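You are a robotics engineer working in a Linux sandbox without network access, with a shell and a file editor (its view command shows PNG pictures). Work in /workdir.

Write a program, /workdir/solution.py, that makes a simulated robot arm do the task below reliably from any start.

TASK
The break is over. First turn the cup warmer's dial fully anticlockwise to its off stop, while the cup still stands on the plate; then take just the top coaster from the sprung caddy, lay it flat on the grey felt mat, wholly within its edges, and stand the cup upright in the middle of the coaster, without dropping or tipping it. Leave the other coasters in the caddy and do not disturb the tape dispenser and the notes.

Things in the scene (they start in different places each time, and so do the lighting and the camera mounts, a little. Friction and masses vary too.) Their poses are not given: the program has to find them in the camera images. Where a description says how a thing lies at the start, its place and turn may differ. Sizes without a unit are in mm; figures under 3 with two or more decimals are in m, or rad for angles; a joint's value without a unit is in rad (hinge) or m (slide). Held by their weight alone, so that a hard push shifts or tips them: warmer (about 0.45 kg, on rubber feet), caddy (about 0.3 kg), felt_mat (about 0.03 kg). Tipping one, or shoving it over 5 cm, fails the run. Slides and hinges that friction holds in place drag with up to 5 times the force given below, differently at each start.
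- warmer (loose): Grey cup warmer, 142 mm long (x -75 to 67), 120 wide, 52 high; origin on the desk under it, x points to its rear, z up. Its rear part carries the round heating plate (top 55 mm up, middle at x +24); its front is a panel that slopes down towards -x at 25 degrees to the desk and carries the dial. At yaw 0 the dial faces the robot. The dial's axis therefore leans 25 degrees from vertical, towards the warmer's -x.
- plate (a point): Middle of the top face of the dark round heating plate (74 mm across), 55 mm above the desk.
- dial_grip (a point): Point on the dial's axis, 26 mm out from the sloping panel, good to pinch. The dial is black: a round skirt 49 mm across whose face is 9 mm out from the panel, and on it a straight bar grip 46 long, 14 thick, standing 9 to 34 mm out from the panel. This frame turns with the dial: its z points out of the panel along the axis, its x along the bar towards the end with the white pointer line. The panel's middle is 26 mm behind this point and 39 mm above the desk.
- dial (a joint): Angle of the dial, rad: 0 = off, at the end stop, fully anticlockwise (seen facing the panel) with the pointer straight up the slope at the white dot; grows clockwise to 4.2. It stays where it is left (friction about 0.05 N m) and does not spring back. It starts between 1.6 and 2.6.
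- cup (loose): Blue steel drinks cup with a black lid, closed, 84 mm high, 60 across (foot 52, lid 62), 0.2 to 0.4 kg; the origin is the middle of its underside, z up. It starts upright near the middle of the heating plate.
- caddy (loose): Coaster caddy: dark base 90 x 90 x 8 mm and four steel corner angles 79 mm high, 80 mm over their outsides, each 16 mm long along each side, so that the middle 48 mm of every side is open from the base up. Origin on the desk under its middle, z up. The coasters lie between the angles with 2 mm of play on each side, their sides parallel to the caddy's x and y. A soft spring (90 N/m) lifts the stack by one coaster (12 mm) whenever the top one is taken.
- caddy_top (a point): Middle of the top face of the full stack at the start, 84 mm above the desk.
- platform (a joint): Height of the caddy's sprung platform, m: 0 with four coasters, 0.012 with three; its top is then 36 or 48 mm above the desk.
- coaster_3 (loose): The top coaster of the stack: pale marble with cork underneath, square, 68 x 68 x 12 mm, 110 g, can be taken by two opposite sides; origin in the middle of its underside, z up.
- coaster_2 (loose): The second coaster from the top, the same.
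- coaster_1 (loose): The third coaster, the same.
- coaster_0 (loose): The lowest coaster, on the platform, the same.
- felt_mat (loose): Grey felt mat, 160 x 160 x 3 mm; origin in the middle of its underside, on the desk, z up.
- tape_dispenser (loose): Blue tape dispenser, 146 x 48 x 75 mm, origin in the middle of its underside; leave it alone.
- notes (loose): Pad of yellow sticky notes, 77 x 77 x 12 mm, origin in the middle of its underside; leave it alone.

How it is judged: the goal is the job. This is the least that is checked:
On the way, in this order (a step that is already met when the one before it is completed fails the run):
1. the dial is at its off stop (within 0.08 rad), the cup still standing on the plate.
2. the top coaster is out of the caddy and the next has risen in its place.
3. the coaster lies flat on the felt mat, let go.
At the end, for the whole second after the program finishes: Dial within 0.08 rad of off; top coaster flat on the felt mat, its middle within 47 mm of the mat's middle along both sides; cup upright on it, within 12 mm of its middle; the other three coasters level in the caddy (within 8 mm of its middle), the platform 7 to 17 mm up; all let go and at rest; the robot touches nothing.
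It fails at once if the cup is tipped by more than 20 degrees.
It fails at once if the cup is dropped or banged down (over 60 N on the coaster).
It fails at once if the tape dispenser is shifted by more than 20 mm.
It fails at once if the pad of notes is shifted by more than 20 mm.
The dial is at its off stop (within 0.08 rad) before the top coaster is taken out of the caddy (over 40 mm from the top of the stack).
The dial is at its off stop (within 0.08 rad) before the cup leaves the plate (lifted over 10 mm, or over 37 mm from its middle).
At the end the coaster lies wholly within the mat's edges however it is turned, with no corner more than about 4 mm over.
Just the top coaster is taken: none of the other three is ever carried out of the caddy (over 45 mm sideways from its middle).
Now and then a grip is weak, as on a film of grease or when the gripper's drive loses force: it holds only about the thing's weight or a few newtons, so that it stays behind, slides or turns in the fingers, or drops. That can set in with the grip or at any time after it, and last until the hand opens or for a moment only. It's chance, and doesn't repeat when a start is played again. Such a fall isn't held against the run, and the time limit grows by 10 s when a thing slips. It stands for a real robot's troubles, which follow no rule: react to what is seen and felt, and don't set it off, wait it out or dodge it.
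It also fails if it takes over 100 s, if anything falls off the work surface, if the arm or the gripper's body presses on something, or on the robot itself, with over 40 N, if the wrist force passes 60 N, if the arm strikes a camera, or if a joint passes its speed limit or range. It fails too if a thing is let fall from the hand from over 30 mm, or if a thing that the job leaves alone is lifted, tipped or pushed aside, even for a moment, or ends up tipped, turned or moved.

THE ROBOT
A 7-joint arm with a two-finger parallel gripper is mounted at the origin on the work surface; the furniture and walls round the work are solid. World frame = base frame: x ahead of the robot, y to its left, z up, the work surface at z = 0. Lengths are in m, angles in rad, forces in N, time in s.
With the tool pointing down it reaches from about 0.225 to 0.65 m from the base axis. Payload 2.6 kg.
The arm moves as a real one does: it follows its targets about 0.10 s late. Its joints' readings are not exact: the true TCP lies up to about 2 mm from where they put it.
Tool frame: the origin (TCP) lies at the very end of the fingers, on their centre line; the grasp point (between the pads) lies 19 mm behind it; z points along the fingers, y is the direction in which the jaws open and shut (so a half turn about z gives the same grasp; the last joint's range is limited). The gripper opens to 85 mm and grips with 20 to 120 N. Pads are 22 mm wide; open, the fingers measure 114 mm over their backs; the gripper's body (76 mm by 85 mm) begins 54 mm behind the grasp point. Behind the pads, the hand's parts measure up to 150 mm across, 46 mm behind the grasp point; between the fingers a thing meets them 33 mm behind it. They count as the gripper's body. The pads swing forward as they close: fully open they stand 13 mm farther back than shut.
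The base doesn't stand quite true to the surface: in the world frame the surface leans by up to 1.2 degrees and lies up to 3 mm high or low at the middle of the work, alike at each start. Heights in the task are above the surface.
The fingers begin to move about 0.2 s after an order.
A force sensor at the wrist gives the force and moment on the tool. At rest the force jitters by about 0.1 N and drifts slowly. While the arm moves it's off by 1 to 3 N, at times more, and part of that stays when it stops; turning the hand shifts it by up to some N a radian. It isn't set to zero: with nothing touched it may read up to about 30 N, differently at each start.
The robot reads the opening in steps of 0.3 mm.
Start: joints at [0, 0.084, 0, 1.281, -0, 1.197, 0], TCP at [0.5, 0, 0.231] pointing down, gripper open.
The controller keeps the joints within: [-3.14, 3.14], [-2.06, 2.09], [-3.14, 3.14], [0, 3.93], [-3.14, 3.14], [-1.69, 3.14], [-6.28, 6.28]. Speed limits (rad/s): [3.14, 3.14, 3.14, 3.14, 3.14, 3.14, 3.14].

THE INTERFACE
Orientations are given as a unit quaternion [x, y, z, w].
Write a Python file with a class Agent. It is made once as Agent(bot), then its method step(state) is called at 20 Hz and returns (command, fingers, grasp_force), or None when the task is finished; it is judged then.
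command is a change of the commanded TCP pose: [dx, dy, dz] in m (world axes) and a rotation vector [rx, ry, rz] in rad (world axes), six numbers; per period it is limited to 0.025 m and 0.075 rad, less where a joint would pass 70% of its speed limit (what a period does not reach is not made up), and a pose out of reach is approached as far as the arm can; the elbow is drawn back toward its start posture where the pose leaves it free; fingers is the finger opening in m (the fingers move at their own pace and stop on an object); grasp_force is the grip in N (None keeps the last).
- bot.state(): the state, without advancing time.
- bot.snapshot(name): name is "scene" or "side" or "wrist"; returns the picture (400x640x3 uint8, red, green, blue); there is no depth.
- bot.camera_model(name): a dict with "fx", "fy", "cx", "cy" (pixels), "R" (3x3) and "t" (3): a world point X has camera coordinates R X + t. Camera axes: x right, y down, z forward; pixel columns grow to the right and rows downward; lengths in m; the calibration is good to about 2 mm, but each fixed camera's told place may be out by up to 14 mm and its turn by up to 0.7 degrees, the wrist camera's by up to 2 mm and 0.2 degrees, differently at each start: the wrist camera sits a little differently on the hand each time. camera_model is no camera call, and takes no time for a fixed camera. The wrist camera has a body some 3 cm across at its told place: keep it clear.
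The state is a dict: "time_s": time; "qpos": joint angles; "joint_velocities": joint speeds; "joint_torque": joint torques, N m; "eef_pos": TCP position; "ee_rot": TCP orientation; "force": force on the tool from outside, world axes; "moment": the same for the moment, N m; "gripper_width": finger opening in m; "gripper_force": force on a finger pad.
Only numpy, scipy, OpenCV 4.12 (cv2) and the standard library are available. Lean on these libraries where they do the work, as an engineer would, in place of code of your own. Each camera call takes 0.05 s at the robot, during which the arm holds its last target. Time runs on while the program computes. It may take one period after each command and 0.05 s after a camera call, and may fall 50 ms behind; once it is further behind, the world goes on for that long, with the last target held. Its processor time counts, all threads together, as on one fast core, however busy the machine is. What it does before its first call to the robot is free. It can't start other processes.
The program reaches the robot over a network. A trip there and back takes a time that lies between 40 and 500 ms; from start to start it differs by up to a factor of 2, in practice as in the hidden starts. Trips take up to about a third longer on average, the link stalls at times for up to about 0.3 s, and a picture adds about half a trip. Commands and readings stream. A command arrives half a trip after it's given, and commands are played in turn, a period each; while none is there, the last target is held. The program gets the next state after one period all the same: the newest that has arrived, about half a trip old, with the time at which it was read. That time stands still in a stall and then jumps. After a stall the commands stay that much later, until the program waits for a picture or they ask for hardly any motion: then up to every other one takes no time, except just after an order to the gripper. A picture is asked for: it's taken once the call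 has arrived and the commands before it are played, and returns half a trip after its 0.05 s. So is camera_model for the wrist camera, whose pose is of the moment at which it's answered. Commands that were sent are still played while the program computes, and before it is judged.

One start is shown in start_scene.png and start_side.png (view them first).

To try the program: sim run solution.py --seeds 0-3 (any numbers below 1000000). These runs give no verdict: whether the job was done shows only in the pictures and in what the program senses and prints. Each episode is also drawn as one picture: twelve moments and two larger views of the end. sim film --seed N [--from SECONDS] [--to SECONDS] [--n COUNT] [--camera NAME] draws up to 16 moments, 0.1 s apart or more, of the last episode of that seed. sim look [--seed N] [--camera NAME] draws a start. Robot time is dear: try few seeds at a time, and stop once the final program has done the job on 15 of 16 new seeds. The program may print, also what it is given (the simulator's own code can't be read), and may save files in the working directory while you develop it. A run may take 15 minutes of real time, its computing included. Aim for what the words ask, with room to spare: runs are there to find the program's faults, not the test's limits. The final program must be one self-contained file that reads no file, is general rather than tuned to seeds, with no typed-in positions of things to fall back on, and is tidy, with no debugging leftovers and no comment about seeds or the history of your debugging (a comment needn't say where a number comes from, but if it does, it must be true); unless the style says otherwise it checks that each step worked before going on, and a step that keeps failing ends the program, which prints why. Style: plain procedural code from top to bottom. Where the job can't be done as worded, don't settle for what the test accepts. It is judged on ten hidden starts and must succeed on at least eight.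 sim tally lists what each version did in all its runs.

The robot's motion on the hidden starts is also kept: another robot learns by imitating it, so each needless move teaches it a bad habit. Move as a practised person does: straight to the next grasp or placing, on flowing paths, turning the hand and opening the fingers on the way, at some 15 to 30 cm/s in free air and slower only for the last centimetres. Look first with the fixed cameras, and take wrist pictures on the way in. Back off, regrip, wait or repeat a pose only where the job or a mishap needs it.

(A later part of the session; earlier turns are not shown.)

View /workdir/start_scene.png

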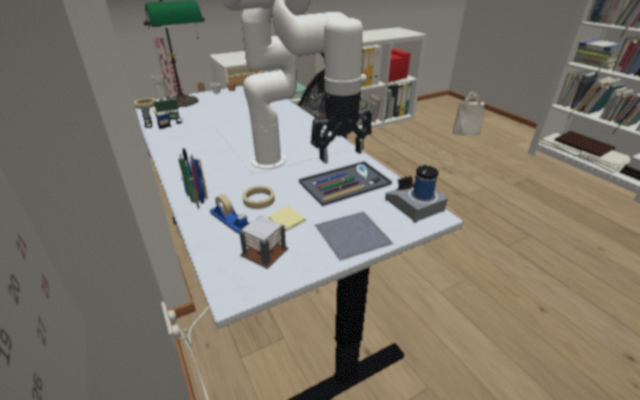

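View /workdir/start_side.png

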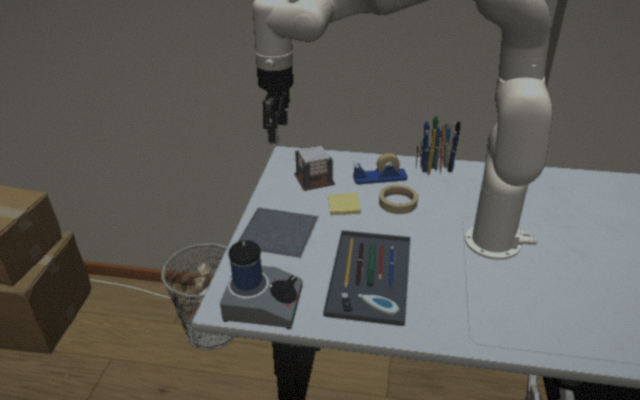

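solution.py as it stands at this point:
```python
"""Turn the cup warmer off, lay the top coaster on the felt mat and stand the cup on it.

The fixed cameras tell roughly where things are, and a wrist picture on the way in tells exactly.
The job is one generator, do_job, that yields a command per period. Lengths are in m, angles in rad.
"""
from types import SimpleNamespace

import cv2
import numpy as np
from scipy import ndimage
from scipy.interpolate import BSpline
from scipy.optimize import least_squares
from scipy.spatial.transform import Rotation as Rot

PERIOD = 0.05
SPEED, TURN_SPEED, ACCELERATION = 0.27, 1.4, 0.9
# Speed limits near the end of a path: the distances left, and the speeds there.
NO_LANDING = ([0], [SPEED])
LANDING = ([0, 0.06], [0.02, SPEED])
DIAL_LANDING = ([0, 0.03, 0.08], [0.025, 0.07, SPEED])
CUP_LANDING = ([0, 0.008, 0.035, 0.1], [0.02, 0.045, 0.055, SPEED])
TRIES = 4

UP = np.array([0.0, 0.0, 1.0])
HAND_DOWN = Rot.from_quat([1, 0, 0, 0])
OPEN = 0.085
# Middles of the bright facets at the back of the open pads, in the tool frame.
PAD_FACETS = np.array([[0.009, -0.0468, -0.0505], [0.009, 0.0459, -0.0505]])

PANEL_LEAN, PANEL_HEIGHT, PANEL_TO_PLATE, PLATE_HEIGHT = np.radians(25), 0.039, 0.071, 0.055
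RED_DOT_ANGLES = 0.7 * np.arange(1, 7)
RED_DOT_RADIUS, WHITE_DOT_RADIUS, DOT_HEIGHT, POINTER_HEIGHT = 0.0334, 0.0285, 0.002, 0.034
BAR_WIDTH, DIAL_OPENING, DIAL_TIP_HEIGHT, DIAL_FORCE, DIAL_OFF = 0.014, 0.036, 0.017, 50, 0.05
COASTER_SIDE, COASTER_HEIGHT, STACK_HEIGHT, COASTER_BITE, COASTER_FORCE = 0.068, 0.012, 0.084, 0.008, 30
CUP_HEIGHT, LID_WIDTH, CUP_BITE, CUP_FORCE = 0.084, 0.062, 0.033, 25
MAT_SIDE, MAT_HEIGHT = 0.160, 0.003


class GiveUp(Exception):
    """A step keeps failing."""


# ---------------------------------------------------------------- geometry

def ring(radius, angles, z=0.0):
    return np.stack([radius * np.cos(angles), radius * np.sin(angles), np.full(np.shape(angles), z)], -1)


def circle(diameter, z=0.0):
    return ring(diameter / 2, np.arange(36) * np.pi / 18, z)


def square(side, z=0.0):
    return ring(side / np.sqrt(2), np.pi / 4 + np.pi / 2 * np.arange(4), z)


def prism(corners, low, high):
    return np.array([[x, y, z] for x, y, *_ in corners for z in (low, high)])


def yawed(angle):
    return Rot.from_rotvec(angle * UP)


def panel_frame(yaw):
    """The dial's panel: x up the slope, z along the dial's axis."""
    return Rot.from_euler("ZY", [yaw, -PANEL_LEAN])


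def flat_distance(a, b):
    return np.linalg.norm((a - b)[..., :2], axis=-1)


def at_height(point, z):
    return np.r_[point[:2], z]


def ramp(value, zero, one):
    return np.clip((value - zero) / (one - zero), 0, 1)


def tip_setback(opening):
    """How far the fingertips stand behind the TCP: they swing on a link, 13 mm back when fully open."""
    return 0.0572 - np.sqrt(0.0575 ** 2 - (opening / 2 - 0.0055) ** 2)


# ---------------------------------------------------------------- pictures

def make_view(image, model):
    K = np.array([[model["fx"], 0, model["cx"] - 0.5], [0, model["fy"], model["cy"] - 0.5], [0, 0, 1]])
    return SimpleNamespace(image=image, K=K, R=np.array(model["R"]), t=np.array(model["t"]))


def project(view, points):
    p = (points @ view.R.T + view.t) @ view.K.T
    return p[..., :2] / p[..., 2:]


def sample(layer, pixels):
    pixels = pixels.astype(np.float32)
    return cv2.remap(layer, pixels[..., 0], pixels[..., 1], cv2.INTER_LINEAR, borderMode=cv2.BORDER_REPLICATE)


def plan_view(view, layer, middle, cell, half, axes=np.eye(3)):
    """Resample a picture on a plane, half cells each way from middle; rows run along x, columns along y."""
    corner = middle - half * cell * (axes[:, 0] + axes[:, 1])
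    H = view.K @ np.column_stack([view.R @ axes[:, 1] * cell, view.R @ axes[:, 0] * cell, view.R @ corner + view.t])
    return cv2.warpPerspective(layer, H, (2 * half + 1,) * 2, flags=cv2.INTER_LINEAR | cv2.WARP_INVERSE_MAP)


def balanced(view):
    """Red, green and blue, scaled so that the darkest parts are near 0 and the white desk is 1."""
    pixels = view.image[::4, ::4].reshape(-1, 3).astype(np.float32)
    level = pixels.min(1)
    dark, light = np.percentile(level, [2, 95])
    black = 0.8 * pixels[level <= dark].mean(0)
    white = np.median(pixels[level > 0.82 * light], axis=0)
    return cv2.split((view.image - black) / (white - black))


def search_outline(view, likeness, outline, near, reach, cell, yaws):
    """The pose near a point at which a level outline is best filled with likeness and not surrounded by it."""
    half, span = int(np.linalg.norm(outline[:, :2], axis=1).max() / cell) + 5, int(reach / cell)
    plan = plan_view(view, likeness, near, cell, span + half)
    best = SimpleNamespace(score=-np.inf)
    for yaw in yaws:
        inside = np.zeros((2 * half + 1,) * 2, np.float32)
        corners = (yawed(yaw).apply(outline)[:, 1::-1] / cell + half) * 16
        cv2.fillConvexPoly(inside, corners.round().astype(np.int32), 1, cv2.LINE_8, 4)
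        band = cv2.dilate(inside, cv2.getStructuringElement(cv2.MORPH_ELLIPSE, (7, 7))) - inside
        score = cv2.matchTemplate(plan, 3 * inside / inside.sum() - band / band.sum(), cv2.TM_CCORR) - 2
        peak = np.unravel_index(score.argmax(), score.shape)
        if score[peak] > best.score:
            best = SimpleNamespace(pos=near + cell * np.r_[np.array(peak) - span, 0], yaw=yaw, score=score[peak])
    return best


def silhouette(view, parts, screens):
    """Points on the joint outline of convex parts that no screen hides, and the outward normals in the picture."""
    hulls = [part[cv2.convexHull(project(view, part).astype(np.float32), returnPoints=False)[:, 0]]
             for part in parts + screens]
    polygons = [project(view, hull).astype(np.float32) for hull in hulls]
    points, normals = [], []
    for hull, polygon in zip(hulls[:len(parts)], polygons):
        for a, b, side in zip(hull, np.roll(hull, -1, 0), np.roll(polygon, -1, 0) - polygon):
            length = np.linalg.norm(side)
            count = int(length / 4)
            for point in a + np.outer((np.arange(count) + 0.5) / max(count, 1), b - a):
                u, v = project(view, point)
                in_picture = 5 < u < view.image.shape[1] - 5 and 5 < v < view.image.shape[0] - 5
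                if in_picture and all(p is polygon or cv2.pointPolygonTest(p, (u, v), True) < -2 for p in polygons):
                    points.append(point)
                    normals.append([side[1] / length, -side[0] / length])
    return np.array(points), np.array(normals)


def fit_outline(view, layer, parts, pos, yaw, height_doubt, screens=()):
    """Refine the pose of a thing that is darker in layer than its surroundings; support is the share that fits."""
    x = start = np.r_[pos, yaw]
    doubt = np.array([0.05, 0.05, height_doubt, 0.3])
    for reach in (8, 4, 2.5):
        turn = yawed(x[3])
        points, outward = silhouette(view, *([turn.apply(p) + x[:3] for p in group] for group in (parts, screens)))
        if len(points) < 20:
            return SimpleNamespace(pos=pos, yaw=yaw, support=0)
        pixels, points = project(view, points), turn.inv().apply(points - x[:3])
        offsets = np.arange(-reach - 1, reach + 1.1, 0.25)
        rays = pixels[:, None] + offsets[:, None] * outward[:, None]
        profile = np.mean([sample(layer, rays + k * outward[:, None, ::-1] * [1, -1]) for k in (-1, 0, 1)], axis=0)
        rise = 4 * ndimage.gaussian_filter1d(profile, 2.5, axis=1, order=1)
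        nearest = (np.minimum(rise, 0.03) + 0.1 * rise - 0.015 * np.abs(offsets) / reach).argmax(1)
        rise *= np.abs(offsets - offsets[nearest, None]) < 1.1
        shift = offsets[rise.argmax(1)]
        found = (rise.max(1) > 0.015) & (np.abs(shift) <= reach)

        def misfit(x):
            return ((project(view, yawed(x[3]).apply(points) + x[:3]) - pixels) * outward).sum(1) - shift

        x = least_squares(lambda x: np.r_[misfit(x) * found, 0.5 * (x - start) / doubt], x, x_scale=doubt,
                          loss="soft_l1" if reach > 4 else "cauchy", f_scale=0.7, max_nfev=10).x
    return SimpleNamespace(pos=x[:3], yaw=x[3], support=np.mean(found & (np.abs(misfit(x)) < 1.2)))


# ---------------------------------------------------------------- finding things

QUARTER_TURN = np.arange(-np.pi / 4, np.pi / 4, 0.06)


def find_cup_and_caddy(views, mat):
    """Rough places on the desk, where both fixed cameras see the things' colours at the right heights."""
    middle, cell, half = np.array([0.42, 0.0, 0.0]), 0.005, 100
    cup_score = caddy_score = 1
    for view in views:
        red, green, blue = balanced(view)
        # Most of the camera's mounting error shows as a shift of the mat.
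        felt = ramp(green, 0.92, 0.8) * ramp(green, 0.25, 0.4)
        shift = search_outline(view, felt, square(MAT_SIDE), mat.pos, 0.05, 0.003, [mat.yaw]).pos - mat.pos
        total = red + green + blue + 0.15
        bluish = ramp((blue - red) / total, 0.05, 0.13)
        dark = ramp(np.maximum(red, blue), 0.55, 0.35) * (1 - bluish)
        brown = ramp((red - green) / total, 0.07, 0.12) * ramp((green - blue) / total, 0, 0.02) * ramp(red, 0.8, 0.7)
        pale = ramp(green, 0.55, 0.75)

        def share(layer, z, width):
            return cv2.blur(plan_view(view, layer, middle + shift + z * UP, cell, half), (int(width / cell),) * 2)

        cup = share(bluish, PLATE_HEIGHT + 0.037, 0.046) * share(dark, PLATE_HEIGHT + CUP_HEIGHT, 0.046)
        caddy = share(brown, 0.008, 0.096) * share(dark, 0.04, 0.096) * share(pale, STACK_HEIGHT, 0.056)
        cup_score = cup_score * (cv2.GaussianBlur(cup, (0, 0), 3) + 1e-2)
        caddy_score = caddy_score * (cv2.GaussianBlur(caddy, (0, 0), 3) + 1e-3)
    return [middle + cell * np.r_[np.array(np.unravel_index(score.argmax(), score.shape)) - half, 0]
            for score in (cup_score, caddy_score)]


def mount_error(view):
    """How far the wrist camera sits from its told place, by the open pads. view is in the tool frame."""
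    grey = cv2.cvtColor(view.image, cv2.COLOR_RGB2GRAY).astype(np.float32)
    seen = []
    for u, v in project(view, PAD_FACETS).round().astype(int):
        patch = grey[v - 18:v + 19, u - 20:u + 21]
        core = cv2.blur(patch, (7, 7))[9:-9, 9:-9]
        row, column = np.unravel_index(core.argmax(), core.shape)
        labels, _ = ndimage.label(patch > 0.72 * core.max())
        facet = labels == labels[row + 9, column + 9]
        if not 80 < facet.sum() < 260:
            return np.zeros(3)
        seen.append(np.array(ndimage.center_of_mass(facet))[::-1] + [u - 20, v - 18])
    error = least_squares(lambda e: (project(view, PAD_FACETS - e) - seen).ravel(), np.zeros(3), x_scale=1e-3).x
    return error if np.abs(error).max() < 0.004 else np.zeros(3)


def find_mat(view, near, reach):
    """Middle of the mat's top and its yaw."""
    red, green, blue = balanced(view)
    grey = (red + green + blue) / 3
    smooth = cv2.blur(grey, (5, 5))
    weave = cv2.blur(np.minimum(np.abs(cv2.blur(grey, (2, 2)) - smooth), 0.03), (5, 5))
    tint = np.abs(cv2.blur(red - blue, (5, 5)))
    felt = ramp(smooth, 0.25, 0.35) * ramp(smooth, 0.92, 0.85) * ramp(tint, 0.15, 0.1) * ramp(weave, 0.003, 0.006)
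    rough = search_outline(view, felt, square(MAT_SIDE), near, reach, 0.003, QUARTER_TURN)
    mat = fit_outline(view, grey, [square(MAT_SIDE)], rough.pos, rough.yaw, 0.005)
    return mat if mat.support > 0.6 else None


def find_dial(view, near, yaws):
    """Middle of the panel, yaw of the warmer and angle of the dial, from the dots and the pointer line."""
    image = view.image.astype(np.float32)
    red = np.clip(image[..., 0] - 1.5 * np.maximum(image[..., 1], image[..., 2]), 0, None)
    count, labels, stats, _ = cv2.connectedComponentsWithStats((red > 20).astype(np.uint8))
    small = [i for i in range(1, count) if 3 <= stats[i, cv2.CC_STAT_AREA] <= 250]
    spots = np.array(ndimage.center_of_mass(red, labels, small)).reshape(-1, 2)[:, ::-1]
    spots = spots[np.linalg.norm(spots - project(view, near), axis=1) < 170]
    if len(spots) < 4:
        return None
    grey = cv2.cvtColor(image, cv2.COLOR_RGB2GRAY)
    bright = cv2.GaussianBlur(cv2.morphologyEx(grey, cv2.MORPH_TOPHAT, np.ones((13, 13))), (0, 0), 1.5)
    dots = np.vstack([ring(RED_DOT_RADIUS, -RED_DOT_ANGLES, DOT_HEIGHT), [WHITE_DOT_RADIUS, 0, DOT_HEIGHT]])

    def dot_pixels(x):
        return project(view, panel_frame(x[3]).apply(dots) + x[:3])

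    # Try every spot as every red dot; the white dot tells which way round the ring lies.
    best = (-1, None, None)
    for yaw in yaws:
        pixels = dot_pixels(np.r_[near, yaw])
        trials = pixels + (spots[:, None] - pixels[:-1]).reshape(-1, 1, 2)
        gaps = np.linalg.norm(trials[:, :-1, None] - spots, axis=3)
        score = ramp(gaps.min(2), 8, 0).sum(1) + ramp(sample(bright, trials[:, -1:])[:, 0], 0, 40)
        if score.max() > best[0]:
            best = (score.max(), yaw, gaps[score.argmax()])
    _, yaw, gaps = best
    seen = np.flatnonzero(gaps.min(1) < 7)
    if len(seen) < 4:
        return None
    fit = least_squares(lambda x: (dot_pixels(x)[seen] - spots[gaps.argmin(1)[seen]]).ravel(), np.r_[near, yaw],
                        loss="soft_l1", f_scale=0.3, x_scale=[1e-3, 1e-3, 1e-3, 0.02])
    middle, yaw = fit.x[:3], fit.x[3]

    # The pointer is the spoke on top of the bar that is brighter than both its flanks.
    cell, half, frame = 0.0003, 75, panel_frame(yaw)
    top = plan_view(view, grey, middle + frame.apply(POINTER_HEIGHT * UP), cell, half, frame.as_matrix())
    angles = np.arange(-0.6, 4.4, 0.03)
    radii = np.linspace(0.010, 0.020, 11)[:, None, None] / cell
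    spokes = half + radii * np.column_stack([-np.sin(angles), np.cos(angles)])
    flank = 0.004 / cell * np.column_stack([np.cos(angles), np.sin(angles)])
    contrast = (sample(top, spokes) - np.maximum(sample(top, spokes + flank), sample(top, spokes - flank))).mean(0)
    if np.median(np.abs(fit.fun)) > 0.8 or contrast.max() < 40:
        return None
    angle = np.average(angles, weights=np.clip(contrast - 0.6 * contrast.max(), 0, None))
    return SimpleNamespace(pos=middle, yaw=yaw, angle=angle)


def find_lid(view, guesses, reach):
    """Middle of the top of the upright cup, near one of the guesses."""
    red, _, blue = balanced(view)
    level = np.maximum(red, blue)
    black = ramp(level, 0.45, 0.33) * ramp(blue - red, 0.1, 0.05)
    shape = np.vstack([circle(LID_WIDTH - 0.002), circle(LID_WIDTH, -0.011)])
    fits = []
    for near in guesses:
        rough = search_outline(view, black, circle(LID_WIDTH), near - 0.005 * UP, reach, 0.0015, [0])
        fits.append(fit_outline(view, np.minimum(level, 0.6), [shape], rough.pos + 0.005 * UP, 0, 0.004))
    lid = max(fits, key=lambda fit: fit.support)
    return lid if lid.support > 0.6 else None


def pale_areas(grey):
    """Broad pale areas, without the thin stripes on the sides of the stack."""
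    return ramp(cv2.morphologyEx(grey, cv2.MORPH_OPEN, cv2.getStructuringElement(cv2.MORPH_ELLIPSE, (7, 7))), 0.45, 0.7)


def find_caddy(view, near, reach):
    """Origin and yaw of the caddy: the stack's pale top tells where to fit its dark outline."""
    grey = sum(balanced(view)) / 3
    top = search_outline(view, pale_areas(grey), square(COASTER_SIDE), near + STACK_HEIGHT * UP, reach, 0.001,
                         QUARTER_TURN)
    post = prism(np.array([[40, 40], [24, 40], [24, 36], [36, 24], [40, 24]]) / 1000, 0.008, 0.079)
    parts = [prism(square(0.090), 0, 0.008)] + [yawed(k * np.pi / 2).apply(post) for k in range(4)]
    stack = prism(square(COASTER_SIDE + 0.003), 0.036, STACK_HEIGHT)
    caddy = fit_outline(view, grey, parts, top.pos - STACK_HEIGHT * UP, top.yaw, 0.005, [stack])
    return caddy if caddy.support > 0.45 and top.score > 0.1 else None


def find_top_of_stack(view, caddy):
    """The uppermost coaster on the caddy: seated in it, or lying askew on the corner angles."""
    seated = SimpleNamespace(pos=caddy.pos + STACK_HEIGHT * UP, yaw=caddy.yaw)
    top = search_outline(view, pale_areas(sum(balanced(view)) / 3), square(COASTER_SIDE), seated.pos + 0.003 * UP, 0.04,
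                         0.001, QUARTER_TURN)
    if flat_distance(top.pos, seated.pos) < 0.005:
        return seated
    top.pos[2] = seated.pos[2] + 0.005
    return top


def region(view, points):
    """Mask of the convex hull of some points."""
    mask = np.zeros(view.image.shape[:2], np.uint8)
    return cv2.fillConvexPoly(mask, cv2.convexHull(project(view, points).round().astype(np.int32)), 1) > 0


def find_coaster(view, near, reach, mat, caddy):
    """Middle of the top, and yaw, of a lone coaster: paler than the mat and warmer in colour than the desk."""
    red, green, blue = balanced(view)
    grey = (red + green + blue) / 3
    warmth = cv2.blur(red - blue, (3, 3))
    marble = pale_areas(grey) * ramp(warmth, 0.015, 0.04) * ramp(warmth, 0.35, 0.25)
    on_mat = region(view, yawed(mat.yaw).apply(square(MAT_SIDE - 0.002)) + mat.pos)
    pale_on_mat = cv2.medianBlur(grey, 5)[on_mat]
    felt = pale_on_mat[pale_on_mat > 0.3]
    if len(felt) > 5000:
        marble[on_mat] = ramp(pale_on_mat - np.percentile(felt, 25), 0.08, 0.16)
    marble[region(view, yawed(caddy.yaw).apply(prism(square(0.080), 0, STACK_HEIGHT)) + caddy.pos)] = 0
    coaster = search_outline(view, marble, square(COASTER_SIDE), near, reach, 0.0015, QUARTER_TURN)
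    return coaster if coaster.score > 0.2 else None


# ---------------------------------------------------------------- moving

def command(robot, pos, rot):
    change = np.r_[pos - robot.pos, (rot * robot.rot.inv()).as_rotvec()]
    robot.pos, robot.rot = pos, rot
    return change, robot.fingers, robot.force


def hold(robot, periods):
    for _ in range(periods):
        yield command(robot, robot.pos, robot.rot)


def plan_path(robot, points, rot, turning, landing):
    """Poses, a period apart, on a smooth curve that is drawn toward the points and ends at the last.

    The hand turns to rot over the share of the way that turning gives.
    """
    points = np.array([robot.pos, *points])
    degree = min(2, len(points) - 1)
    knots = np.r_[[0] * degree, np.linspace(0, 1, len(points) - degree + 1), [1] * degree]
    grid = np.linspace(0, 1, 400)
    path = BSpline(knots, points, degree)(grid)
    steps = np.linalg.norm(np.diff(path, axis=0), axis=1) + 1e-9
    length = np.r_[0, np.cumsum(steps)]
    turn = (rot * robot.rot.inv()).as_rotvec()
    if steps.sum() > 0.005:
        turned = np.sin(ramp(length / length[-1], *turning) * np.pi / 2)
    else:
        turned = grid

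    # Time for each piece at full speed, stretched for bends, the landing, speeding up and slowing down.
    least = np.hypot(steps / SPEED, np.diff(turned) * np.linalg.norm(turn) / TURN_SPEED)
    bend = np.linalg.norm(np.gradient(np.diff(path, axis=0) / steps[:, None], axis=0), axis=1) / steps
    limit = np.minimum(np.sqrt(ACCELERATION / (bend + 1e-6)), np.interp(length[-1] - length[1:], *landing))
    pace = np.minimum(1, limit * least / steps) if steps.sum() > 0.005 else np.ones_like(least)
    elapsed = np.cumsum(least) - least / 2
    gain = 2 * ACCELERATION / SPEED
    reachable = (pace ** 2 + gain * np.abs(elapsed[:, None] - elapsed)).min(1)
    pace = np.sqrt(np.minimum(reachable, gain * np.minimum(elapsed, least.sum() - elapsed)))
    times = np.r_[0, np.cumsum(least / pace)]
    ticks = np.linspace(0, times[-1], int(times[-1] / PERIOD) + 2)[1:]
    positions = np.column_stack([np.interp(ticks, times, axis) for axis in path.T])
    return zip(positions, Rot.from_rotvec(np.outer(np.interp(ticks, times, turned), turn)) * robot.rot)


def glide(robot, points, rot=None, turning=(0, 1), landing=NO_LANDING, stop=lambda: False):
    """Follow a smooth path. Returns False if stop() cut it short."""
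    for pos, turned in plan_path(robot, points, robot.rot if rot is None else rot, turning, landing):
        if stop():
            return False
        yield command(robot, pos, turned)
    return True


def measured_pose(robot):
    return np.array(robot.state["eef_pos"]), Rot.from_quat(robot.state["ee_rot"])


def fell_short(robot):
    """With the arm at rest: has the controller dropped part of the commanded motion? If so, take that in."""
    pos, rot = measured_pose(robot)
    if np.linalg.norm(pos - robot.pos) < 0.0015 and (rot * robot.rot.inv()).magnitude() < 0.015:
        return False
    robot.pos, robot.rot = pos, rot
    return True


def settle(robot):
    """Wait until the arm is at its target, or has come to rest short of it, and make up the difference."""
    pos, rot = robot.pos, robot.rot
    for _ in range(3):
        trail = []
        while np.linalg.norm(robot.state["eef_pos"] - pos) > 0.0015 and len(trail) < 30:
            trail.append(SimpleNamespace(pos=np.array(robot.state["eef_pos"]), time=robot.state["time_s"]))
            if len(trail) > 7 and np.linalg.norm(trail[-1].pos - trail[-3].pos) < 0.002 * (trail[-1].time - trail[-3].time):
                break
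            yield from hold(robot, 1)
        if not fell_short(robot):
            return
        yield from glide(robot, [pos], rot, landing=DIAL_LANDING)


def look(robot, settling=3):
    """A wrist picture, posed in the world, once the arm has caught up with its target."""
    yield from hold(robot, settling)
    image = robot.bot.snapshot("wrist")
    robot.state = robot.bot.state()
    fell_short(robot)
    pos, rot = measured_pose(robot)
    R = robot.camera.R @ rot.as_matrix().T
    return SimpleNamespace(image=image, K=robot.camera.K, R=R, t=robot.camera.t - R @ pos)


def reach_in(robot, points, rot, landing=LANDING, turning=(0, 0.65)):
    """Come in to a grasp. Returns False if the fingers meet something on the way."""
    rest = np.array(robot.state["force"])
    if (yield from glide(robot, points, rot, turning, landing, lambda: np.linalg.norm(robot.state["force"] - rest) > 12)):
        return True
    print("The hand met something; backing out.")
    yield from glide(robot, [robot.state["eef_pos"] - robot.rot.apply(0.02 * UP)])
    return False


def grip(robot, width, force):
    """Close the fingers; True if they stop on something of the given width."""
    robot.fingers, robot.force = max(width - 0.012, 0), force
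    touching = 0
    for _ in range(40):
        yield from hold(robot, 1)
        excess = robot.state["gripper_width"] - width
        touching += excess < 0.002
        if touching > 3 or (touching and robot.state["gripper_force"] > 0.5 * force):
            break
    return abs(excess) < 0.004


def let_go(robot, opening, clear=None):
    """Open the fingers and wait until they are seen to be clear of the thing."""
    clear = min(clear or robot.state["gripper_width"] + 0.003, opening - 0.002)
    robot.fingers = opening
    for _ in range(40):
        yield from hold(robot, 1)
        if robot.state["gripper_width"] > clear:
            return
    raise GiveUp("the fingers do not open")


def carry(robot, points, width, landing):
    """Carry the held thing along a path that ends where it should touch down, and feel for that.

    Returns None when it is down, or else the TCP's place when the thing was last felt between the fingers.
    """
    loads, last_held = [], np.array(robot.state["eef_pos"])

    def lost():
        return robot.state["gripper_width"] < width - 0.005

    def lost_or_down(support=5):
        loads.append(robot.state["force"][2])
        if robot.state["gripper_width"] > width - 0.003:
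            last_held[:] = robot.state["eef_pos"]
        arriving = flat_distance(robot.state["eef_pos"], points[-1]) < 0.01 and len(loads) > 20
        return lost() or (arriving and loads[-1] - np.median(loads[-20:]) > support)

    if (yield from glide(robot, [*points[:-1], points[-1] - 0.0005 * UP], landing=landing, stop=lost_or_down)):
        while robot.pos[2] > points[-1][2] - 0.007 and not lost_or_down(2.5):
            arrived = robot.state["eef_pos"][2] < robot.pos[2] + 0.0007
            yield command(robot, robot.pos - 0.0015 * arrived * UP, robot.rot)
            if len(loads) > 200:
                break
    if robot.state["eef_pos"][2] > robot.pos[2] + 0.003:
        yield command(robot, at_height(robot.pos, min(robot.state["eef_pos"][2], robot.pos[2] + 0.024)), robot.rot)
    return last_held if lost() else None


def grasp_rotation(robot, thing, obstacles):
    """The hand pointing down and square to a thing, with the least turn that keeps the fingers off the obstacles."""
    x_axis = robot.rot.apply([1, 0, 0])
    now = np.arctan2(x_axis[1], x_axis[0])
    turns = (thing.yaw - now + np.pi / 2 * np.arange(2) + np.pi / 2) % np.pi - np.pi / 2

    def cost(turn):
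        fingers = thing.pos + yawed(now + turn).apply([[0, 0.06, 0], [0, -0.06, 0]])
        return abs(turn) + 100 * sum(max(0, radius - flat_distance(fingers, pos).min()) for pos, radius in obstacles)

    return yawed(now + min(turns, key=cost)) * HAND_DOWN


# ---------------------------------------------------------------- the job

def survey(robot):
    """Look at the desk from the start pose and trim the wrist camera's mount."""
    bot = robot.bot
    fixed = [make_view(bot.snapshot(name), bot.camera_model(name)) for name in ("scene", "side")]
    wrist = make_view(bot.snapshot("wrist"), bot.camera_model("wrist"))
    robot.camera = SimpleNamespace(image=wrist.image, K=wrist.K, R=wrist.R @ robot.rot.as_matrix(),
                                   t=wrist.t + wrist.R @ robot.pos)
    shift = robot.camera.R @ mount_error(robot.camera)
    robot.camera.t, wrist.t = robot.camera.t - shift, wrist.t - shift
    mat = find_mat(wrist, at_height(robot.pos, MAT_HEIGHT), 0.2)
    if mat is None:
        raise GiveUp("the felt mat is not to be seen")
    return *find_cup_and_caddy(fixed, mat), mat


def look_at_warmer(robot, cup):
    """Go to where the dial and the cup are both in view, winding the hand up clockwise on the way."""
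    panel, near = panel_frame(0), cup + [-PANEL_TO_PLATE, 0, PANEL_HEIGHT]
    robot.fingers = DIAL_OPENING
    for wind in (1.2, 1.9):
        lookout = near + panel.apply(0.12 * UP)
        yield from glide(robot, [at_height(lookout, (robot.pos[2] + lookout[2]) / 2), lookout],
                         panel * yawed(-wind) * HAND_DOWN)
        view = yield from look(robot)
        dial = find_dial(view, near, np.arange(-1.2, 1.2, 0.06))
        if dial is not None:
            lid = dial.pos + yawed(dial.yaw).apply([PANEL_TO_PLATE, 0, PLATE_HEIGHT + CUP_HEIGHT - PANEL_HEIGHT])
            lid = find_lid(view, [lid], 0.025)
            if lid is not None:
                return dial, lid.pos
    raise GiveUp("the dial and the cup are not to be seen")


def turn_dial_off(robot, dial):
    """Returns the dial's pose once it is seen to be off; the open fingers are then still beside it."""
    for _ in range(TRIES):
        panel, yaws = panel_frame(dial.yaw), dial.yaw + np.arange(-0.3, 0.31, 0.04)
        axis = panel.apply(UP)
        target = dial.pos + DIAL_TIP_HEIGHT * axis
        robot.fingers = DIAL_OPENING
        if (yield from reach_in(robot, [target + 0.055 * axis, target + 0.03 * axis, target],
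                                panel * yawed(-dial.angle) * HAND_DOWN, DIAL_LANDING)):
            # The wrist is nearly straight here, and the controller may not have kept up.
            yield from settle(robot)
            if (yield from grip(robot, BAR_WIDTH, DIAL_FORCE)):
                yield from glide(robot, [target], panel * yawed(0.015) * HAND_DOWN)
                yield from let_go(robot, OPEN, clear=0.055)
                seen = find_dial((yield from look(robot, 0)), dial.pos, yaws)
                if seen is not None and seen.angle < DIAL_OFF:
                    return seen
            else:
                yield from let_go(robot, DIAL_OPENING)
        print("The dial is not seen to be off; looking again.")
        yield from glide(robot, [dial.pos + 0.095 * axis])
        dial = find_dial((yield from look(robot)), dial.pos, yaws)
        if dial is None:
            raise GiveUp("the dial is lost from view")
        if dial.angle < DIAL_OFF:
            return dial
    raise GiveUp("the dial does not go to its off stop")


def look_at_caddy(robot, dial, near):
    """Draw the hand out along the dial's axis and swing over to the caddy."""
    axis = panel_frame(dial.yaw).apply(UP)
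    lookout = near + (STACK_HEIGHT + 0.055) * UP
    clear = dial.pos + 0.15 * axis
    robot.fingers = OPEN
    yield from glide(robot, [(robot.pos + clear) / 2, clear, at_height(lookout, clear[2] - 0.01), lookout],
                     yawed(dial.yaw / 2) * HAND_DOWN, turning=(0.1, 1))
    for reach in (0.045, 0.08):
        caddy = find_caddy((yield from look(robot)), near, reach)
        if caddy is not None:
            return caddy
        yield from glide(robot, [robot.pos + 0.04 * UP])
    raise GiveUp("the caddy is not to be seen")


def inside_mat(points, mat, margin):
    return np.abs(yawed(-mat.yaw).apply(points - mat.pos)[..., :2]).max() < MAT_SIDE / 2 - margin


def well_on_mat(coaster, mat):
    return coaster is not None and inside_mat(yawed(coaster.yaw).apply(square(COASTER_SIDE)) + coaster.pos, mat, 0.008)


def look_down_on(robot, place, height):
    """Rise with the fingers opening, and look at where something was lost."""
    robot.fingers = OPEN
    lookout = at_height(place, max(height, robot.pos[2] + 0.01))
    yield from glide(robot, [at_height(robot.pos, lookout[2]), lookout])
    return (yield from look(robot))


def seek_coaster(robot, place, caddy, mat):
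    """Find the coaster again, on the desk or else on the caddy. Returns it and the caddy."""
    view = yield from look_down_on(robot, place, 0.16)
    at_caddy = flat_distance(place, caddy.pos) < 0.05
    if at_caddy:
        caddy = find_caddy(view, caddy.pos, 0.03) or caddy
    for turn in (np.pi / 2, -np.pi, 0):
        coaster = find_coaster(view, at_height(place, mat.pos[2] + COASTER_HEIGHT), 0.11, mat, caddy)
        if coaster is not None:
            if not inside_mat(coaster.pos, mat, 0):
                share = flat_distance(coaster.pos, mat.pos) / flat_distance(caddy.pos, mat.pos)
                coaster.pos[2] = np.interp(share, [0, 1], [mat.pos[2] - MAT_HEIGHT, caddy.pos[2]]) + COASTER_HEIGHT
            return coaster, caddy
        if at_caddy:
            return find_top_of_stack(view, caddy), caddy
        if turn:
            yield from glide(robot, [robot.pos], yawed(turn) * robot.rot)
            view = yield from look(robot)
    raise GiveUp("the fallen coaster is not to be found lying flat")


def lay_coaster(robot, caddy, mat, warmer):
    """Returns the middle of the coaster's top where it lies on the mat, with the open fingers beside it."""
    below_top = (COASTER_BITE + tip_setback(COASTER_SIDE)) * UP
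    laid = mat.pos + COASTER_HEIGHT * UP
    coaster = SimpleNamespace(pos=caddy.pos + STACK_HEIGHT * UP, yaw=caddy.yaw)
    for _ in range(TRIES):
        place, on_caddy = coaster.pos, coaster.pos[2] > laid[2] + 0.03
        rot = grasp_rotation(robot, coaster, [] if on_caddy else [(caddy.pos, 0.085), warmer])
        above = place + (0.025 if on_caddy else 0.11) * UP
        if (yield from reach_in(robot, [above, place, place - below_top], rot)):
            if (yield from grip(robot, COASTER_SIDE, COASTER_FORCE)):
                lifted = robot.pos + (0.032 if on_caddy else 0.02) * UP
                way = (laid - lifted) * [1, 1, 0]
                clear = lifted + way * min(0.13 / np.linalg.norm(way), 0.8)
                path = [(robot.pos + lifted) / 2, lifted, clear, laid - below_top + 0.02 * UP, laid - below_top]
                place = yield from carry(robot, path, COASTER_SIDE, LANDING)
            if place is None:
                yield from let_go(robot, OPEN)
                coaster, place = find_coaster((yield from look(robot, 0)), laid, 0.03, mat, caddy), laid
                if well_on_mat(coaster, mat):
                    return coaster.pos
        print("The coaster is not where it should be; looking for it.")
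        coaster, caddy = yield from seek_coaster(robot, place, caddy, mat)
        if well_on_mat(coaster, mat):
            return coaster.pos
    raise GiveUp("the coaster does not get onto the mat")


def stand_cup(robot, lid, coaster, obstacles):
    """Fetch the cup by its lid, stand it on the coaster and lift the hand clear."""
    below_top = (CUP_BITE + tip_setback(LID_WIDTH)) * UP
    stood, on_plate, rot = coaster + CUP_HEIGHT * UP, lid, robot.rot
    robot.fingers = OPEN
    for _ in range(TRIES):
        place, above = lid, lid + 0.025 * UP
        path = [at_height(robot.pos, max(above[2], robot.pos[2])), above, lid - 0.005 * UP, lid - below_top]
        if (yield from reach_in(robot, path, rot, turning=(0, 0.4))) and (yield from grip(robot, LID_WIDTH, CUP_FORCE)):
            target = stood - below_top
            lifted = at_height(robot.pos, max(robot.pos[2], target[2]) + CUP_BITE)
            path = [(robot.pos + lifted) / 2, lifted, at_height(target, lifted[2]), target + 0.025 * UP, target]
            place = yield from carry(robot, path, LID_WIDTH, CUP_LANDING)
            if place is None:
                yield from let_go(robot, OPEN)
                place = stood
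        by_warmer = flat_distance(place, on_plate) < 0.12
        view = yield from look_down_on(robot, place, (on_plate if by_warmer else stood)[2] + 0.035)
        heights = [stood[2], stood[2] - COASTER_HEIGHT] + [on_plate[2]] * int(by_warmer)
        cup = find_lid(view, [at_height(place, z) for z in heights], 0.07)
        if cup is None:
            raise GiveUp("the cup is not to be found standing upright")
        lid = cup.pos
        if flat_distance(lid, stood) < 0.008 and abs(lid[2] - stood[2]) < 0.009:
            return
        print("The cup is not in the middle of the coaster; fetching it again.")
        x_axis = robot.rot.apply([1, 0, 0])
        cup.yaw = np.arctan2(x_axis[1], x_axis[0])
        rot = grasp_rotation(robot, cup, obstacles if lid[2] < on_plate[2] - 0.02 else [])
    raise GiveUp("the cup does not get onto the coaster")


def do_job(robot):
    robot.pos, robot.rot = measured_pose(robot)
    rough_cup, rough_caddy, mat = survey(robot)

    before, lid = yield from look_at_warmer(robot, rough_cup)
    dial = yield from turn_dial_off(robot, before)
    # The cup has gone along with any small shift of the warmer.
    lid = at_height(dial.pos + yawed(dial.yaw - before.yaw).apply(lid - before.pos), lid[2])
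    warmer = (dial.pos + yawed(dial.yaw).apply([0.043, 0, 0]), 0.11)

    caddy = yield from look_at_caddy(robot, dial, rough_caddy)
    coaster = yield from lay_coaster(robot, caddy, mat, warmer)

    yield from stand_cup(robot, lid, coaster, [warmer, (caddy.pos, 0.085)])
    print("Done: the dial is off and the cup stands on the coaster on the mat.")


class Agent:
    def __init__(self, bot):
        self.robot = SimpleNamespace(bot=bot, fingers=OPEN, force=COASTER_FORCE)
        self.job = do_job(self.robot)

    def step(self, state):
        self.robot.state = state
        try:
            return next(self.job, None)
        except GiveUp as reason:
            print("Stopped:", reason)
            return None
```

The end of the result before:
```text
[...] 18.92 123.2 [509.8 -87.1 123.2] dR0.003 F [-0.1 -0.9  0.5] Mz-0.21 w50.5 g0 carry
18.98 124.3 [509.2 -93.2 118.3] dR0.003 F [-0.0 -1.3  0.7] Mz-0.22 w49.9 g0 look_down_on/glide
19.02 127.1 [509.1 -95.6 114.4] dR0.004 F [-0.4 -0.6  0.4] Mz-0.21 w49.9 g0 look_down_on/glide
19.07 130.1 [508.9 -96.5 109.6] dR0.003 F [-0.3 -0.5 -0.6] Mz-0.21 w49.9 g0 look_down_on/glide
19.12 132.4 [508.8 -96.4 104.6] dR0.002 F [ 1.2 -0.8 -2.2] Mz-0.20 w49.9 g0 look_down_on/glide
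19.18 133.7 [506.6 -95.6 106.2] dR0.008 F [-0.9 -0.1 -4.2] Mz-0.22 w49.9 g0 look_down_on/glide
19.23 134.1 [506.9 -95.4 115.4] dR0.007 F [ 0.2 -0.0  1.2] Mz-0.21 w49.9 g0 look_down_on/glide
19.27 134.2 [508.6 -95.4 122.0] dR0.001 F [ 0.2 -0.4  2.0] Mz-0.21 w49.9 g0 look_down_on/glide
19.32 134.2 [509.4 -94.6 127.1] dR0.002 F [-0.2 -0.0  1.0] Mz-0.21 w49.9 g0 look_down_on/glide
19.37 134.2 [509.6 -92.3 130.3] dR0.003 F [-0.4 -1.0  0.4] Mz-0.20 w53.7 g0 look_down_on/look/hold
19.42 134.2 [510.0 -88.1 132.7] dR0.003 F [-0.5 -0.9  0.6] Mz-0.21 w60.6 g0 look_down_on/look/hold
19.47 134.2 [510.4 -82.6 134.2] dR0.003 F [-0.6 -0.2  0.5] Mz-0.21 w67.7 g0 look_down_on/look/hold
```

```bash
cd /workdir; cat > dev/t10.py <<'E'
import sys;sys.path.insert(0,'.')
from solution import *
import pickle,glob,time
np.set_printoptions(precision=2,suppress=True,linewidth=200)
for f in sorted(glob.glob('data/r_*')):
    L=pickle.load(open(f,'rb'));o=[]
    for c in L['calls']:
        if c[0]=='find_lid' and c[2] is not None:
            v=c[1][0];r,g,b=balanced(v);m=region(v,circle(.05)+c[2].pos);cam=-v.R.T@v.t;d=(cam-c[2].pos)*[1,1,0];d/=np.linalg.norm(d)
            px=project(v,c[2].pos+.03*d-np.outer([.025,.035,.045,.055],UP))[None]
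            o.append((np.percentile(np.maximum(r,b)[m],[20,80]),sample(b-r,px).mean().round(2),round(c[2].support,2)))
    print(f[-8:],*[f'{a} {b:.2f} {c} |' for a,b,c in o])
    for c in L['calls']:
        if c[0]=='find_coaster' and c[2] is not None:
            v=c[1][0];r,g,b=balanced(v);m=region(v,yawed(c[2].yaw).apply(square(.06))+c[2].pos);print('      coaster warmth',np.percentile((r-b)[m],[10,50,90]),'grey',np.percentile(g[m],[10,50]))
        if c[0]=='find_caddy' and c[2] is not None:
            v=c[1][0];r,g,b=balanced(v);m=region(v,yawed(c[2].yaw).apply(square(.06,.084))+c[2].pos);print('      stack warmth',np.percentile((r-b)[m],[10,50,90]),'grey',np.percentile(g[m],[10,50]))
            if f.endswith('9277.pkl'): cv2.imwrite('pics/a.png',np.hstack([v.image[:,:,::-1],cv2.cvtColor((pale_areas((r+g+b)/3)*255).astype('u1'),cv2.COLOR_GRAY2BGR)]))
E
python3 dev/t10.py
```

View /workdir/pics/a.png

```text
3502.pkl [0.14 0.19] 0.13 0.83 | [0.15 0.21] 0.15 0.89 |
      stack warmth [0.11 0.12 0.13] grey [0.91 0.94]
      coaster warmth [0.09 0.1  0.1 ] grey [0.91 0.94]
4801.pkl [0.16 0.2 ] 0.18 0.82 | [0.17 0.21] 0.19 0.92 |
      stack warmth [0.08 0.08 0.09] grey [0.97 0.99]
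      coaster warmth [0.08 0.09 0.09] grey [0.97 1.  ]
7194.pkl [0.1  0.12] 0.11 0.96 | [0.15 0.21] 0.16 0.91 |
      stack warmth [0.11 0.11 0.12] grey [0.9  0.94]
      coaster warmth [0.09 0.1  0.1 ] grey [0.91 0.94]
8079.pkl [0.05 0.07] 0.27 0.97 | [0.12 0.17] 0.25 0.89 |
      stack warmth [-0.01  0.02  0.04] grey [0.93 0.96]
      coaster warmth [0.01 0.03 0.04] grey [0.94 0.97]
9277.pkl [0.16 0.2 ] 0.22 0.97 | [0.06 0.08] 0.28 0.87 |
      stack warmth [0.11 0.13 0.13] grey [0.97 0.99]
      coaster warmth [0.1  0.11 0.12] grey [0.97 0.99]
0233.pkl [0.13 0.17] 0.18 0.97 | [0.15 0.19] 0.18 0.91 |
      stack warmth [0.08 0.09 0.1 ] grey [0.86 0.91]
      coaster warmth [0.07 0.08 0.09] grey [0.86 0.9 ]
6433.pkl [0.08 0.11] 0.12 0.97 | [0.12 0.16] 0.18 0.92 |
      stack warmth [0.11 0.13 0.14] grey [0.92 1.02]
      coaster warmth [0.1  0.11 0.12] grey [0.92 1.01]
7144.pkl [0.09 0.11] 0.20 0.97 | [0.16 0.19] 0.19 0.89 |
      stack warmth [0.08 0.09 0.1 ] grey [0.93 0.96]
      coaster warmth [0.07 0.07 0.08] grey [0.94 0.96]
9506.pkl [0.05 0.08] 0.26 0.95 |
      stack warmth [-0.02 -0.01  0.  ] grey [0.88 0.89]
3984.pkl [0.12 0.14] 0.17 0.96 | [0.15 0.18] 0.15 0.89 |
      stack warmth [0.08 0.09 0.1 ] grey [0.93 1.01]
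      coaster warmth [0.07 0.08 0.09] grey [0.93 1.01]
      coaster warmth [0.06 0.07 0.08] grey [0.92 1.  ]
0275.pkl [0.04 0.07] 0.15 0.97 | [0.26 0.29] 0.01 0.72 | [0.3  0.32] 0.00 0.74 | [0.31 0.32] 0.01 0.73 | [0.31 0.32] 0.01 0.73 |
      stack warmth [0.08 0.09 0.1 ] grey [1.06 1.07]
      coaster warmth [0.08 0.09 0.1 ] grey [1.06 1.07]
0036.pkl [0.08 0.1 ] 0.16 0.97 |
      stack warmth [0.11 0.12 0.13] grey [0.86 0.88]
      coaster warmth [0.06 0.07 0.08] grey [0.88 0.9 ]
```

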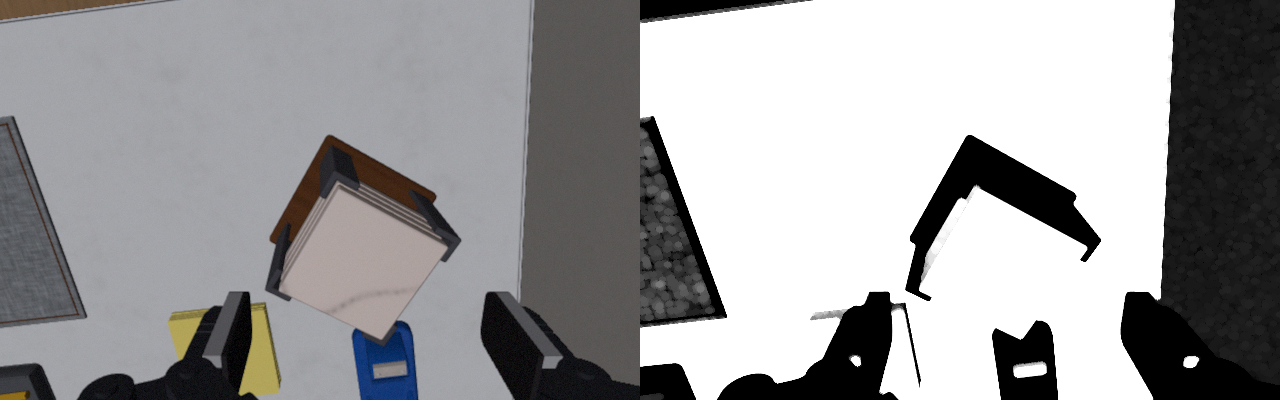

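```bash
cd /workdir; python3 - <<'E'
s=open('solution.py').read()
def rep(a,b):
    global s
    assert s.count(a)==1,(s.count(a),a); s=s.replace(a,b)
def span(a,b,new):
    global s
    i=s.index(a);j=s.index(b,i);s=s[:i]+new+s[j:]
span('def region(view','def find_coaster','')
rep('def balanced(view):','''def region(view, points):
    """Mask of the convex hull of some points."""
    mask = np.zeros(view.image.shape[:2], np.uint8)
    return cv2.fillConvexPoly(mask, cv2.convexHull(project(view, points).round().astype(np.int32)), 1) > 0


def balanced(view):''')
rep("for reach in (8, 4, 2.5):","for reach in (11, 6, 4, 2.5):")
span('def find_lid','def find_caddy','''def find_lid(view, guesses, reach):
    """Middle of the top of the upright cup, near one of the guesses: a black disc with blue beneath it."""
    red, _, blue = balanced(view)
    level = np.maximum(red, blue)
    shape = np.vstack([circle(LID_WIDTH - 0.002), circle(LID_WIDTH, -0.011)])
    lids = []
    for near in guesses:
        black = ramp(level, 0.45, 0.33) * ramp(blue - red, 0.1, 0.05)
        for _ in range(2):
            rough = search_outline(view, black, circle(LID_WIDTH), near - 0.005 * UP, reach, 0.0015, [0])
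            lid = fit_outline(view, np.minimum(level, 0.6), [shape], rough.pos + 0.005 * UP, 0, 0.004)
            to_camera = at_height(-view.R.T @ view.t - lid.pos, 0)
            body = lid.pos + 0.03 * to_camera / np.linalg.norm(to_camera) - np.outer([0.025, 0.035, 0.045, 0.055], UP)
            if lid.support > 0.6 and sample(blue - red, project(view, body)[None]).mean() > 0.05:
                lids.append(lid)
                break
            black[region(view, circle(LID_WIDTH) + rough.pos)] = 0
    return max(lids, key=lambda lid: lid.support, default=None)


def pale_areas(grey):
    """Broad pale areas, without the thin stripes on the sides of the stack."""
    disc = cv2.getStructuringElement(cv2.MORPH_ELLIPSE, (7, 7))
    return ramp(cv2.morphologyEx(grey, cv2.MORPH_OPEN, disc), 0.58, 0.76)


''')
span('def find_coaster','# ---------------------------------------------------------------- moving','''def unlike_desk(colour):
    """How far each pixel's colour is from the desk's, which varies smoothly with the lighting."""
    rows, columns = np.indices(colour.shape[:2], np.float32) / colour.shape[1]
    terms = np.dstack([np.ones_like(rows), rows, columns, rows * rows, rows * columns, columns * columns])
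    few_terms, few_colours = terms[::8, ::8].reshape(-1, 6), colour[::8, ::8].reshape(-1, 3)
    gap = np.abs(few_colours - 1).max(1)
    for tolerance in (0.06, 0.03, 0.02):
        desk = np.linalg.lstsq(few_terms[gap < tolerance], few_colours[gap < tolerance], rcond=None)[0]
        gap = np.abs(few_colours - few_terms @ desk).max(1)
    return np.linalg.norm(colour - terms @ desk, axis=2)


def find_coaster(view, near, reach, mat, caddy):
    """Middle of the top, and yaw, of a lone coaster: paler than the mat, and of another white than the desk."""
    red, green, blue = balanced(view)
    grey = (red + green + blue) / 3
    colour = cv2.blur(np.dstack([red, green, blue]), (5, 5))
    marble = pale_areas(grey) * ramp(unlike_desk(colour), 0.025, 0.05) * ramp(red - blue, 0.35, 0.25)
    on_mat = region(view, yawed(mat.yaw).apply(square(MAT_SIDE + 0.002)) + mat.pos)
    mat_grey = cv2.medianBlur(grey, 5)[on_mat]
    felt = mat_grey[mat_grey > 0.3]
    if len(felt) > 2000:
        marble[on_mat] = ramp(mat_grey - min(np.percentile(felt, 25), 0.72), 0.08, 0.16)
    marble[region(view, yawed(caddy.yaw).apply(prism(square(0.080), 0, STACK_HEIGHT)) + caddy.pos)] = 0
    coaster = search_outline(view, marble, square(COASTER_SIDE), near, reach, 0.0015, QUARTER_TURN)
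    return coaster if coaster.score > 0.2 else None


''')
span('def grip(','def let_go','''def grip(robot, width, force):
    """Close the fingers on something of the given width, once more if the grip feels weak. True if it is held."""
    for _ in range(2):
        robot.fingers, robot.force = max(width - 0.012, 0), force
        touching = 0
        for _ in range(40):
            yield from hold(robot, 1)
            touching += robot.state["gripper_width"] < width + 0.002
            firm = robot.state["gripper_force"] > 0.6 * force
            if touching > 6 or (touching and firm):
                break
        if firm or not holding(robot, width):
            return holding(robot, width)
        print("The grip is weak; gripping again.")
        yield from let_go(robot, width + 0.016, clear=width + 0.012)
    return False


''')
rep('def grip(','''def holding(robot, width):
    return -0.004 < robot.state["gripper_width"] - width < 0.002


def grip(''')
span('    loads, last_held =','def grasp_rotation','''    loads, last_held = [], np.array(robot.state["eef_pos"])

    def lost_or_down(support=5):
        if not holding(robot, width):
            return True
        loads.append(robot.state["force"][2])
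        if robot.state["gripper_force"] > 0:
            last_held[:] = robot.state["eef_pos"]
        arriving = flat_distance(robot.state["eef_pos"], points[-1]) < 0.01 and len(loads) > 20
        return arriving and loads[-1] - np.median(loads[-20:]) > support

    if (yield from glide(robot, [*points[:-1], points[-1] - 0.0005 * UP], landing=landing, stop=lost_or_down)):
        for _ in range(60):
            if lost_or_down(2.5) or robot.pos[2] < points[-1][2] - 0.006:
                break
            arrived = robot.state["eef_pos"][2] < robot.pos[2] + 0.0005
            yield command(robot, robot.pos - 0.0015 * arrived * UP, robot.rot)
    # Take back whatever has been ordered downward beyond this point.
    ahead = robot.state["eef_pos"][2] - robot.pos[2]
    if ahead > 0.003:
        yield command(robot, robot.pos + min(ahead, 0.02) * UP, robot.rot)
    return None if holding(robot, width) else last_held


''')
span('def seek_coaster','def lay_coaster','''def seek_coaster(robot, place, caddy, mat):
    """Find the coaster again, on the desk or else on the caddy. Returns it and the caddy."""
    view = yield from look_down_on(robot, place, 0.16)
    from_caddy = flat_distance(place, caddy.pos)
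    if from_caddy < 0.05:
        caddy = find_caddy(view, caddy.pos, 0.03) or caddy
        top = find_top_of_stack(view, caddy)
        if from_caddy < 0.015 or top.askew:
            return top, caddy
    for turn in (0, np.pi / 2, -np.pi):
        if turn:
            yield from glide(robot, [robot.pos], yawed(0.99 * turn) * robot.rot)
            view = yield from look(robot)
        coaster = find_coaster(view, at_height(place, mat.pos[2] + COASTER_HEIGHT), 0.11, mat, caddy)
        if coaster is not None:
            if not inside_mat(coaster.pos, mat, 0):
                share = flat_distance(coaster.pos, mat.pos) / flat_distance(caddy.pos, mat.pos)
                coaster.pos[2] = np.interp(share, [0, 1], [mat.pos[2] - MAT_HEIGHT, caddy.pos[2]]) + COASTER_HEIGHT
            return coaster, caddy
    raise GiveUp("the fallen coaster is not to be found lying flat")


''')
span('def find_top_of_stack','def unlike_desk','''def find_top_of_stack(view, caddy):
    """The uppermost coaster on the caddy: seated in it, or lying askew on the corner angles."""
    seat = caddy.pos + STACK_HEIGHT * UP
    pale = pale_areas(sum(balanced(view)) / 3)
    top = search_outline(view, pale, square(COASTER_SIDE), seat + 0.003 * UP, 0.04, 0.001, QUARTER_TURN)
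    if flat_distance(top.pos, seat) < 0.005:
        return SimpleNamespace(pos=seat, yaw=caddy.yaw, askew=False)
    return SimpleNamespace(pos=top.pos + 0.002 * UP, yaw=top.yaw, askew=True)


''')
rep("CUP_BITE, CUP_FORCE = 0.084, 0.062, 0.033, 25","CUP_BITE, CUP_FORCE = 0.084, 0.062, 0.030, 25")
span('''            target = stood - below_top''','''            place = yield from carry(robot, path, LID''','''            # Straight up until fingers that have slid off the cup would be clear of its lid.
            target = stood - below_top
            clear = robot.pos + (CUP_BITE + 0.005) * UP
            lifted = at_height(clear, max(clear[2] + 0.008, target[2] + 0.035))
            path = [clear - 0.008 * UP, lifted, at_height(target, lifted[2]), target + 0.025 * UP, target]
''')
open('solution.py','w').write(s)
E
cat > dev/t11.py <<'E'
import sys;sys.path.insert(0,'.')
import solution as S
from solution import *
import pickle,glob,time
np.set_printoptions(precision=4,suppress=True,linewidth=200)
for f in sorted(glob.glob('data/r_*')):
    L=pickle.load(open(f,'rb'));o=[]
    for n,a,r,t in L['calls']:
        if n in('find_lid','find_caddy','find_dial','find_mat') or (n=='find_coaster' and len(a)==5):
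            t0=time.time();q=getattr(S,n)(*a);t0=time.time()-t0
            o.append(n[5:]+(' None(%s)'%(r is None) if q is None else ' new' if r is None else ' %.1f %.2f'%(np.linalg.norm(q.pos-r.pos)*1e3,getattr(q,'support',getattr(q,'score',0))))+' %dms'%(t0*1e3))
            if n=='find_caddy': top=find_top_of_stack(a[0],q);o.append(str(top.askew))
    print(f[-8:],*o,sep=' | ')
E
python3 dev/t11.py
```

```text
3502.pkl | mat 0.0 1.00 63ms | dial 0.0 0.00 37ms | dial 0.0 0.00 26ms | caddy 0.1 1.00 70ms | False | lid 0.0 0.78 20ms | lid 0.1 0.89 20ms
4801.pkl | mat 0.0 1.00 44ms | dial 0.0 0.00 21ms | dial 0.0 0.00 19ms | caddy 0.0 1.00 64ms | False | lid 0.0 0.80 21ms | lid 0.1 0.89 20ms
7194.pkl | mat 0.0 1.00 32ms | dial 0.0 0.00 17ms | lid 0.0 0.96 19ms | dial 0.0 0.00 13ms | caddy 0.0 1.00 62ms | False | coaster 0.0 0.83 40ms | lid 0.1 0.91 37ms
8079.pkl | mat 0.0 1.00 33ms | dial 0.0 0.00 19ms | lid 0.0 0.99 18ms | dial 0.0 0.00 16ms | caddy 0.1 1.00 59ms | False | coaster 0.0 0.80 80ms | lid 0.0 0.87 52ms
9277.pkl | mat 0.0 1.00 33ms | dial 0.0 0.00 18ms | lid 0.1 0.99 19ms | dial 0.0 0.00 14ms | caddy 0.1 0.86 61ms | False | coaster 0.0 0.80 50ms | lid 0.0 0.87 37ms
0233.pkl | mat 0.1 1.00 37ms | dial 0.0 0.00 20ms | lid 0.1 0.99 20ms | dial 0.0 0.00 16ms | caddy 0.0 0.93 61ms | False | coaster 0.0 0.84 43ms | lid 0.0 0.88 38ms
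6433.pkl | mat 0.0 1.00 34ms | dial 0.0 0.00 19ms | lid 0.1 1.00 18ms | dial 0.0 0.00 14ms | caddy 0.1 0.99 60ms | False | coaster 0.0 0.87 39ms | lid 0.0 0.89 36ms
7144.pkl | mat 0.0 0.98 36ms | dial 0.0 0.00 17ms | lid 0.1 0.96 19ms | dial 0.0 0.00 14ms | caddy 0.0 1.00 58ms | False | coaster 0.0 0.83 41ms | lid 0.1 0.87 39ms
9506.pkl | mat 0.0 1.00 32ms | dial 0.0 0.00 19ms | lid 0.0 0.96 21ms | dial 0.0 0.00 15ms | caddy 0.0 0.98 62ms | False | coaster None(True) 73ms | coaster None(True) 81ms | coaster None(True) 53ms
3984.pkl | mat 0.1 1.00 35ms | dial 0.0 0.00 22ms | lid 0.2 0.95 20ms | dial 0.0 0.00 15ms | caddy 0.1 0.99 61ms | False | coaster 4.3 0.78 37ms | coaster 0.0 0.87 41ms | lid 0.0 0.89 38ms
0275.pkl | mat 0.0 1.00 33ms | dial 0.0 0.00 18ms | lid 0.1 0.97 19ms | dial 0.0 0.00 14ms | caddy 0.0 0.97 62ms | False | coaster 0.0 0.87 37ms | lid None(False) 109ms | lid None(False) 106ms | lid None(False) 101ms | lid None(False) 99ms
0036.pkl | mat 0.0 1.00 33ms | dial 0.0 0.00 17ms | lid 0.0 0.96 19ms | dial 0.0 0.00 16ms | caddy 0.0 0.98 62ms | False | coaster 0.0 0.80 39ms | lid None(True) 76ms
```

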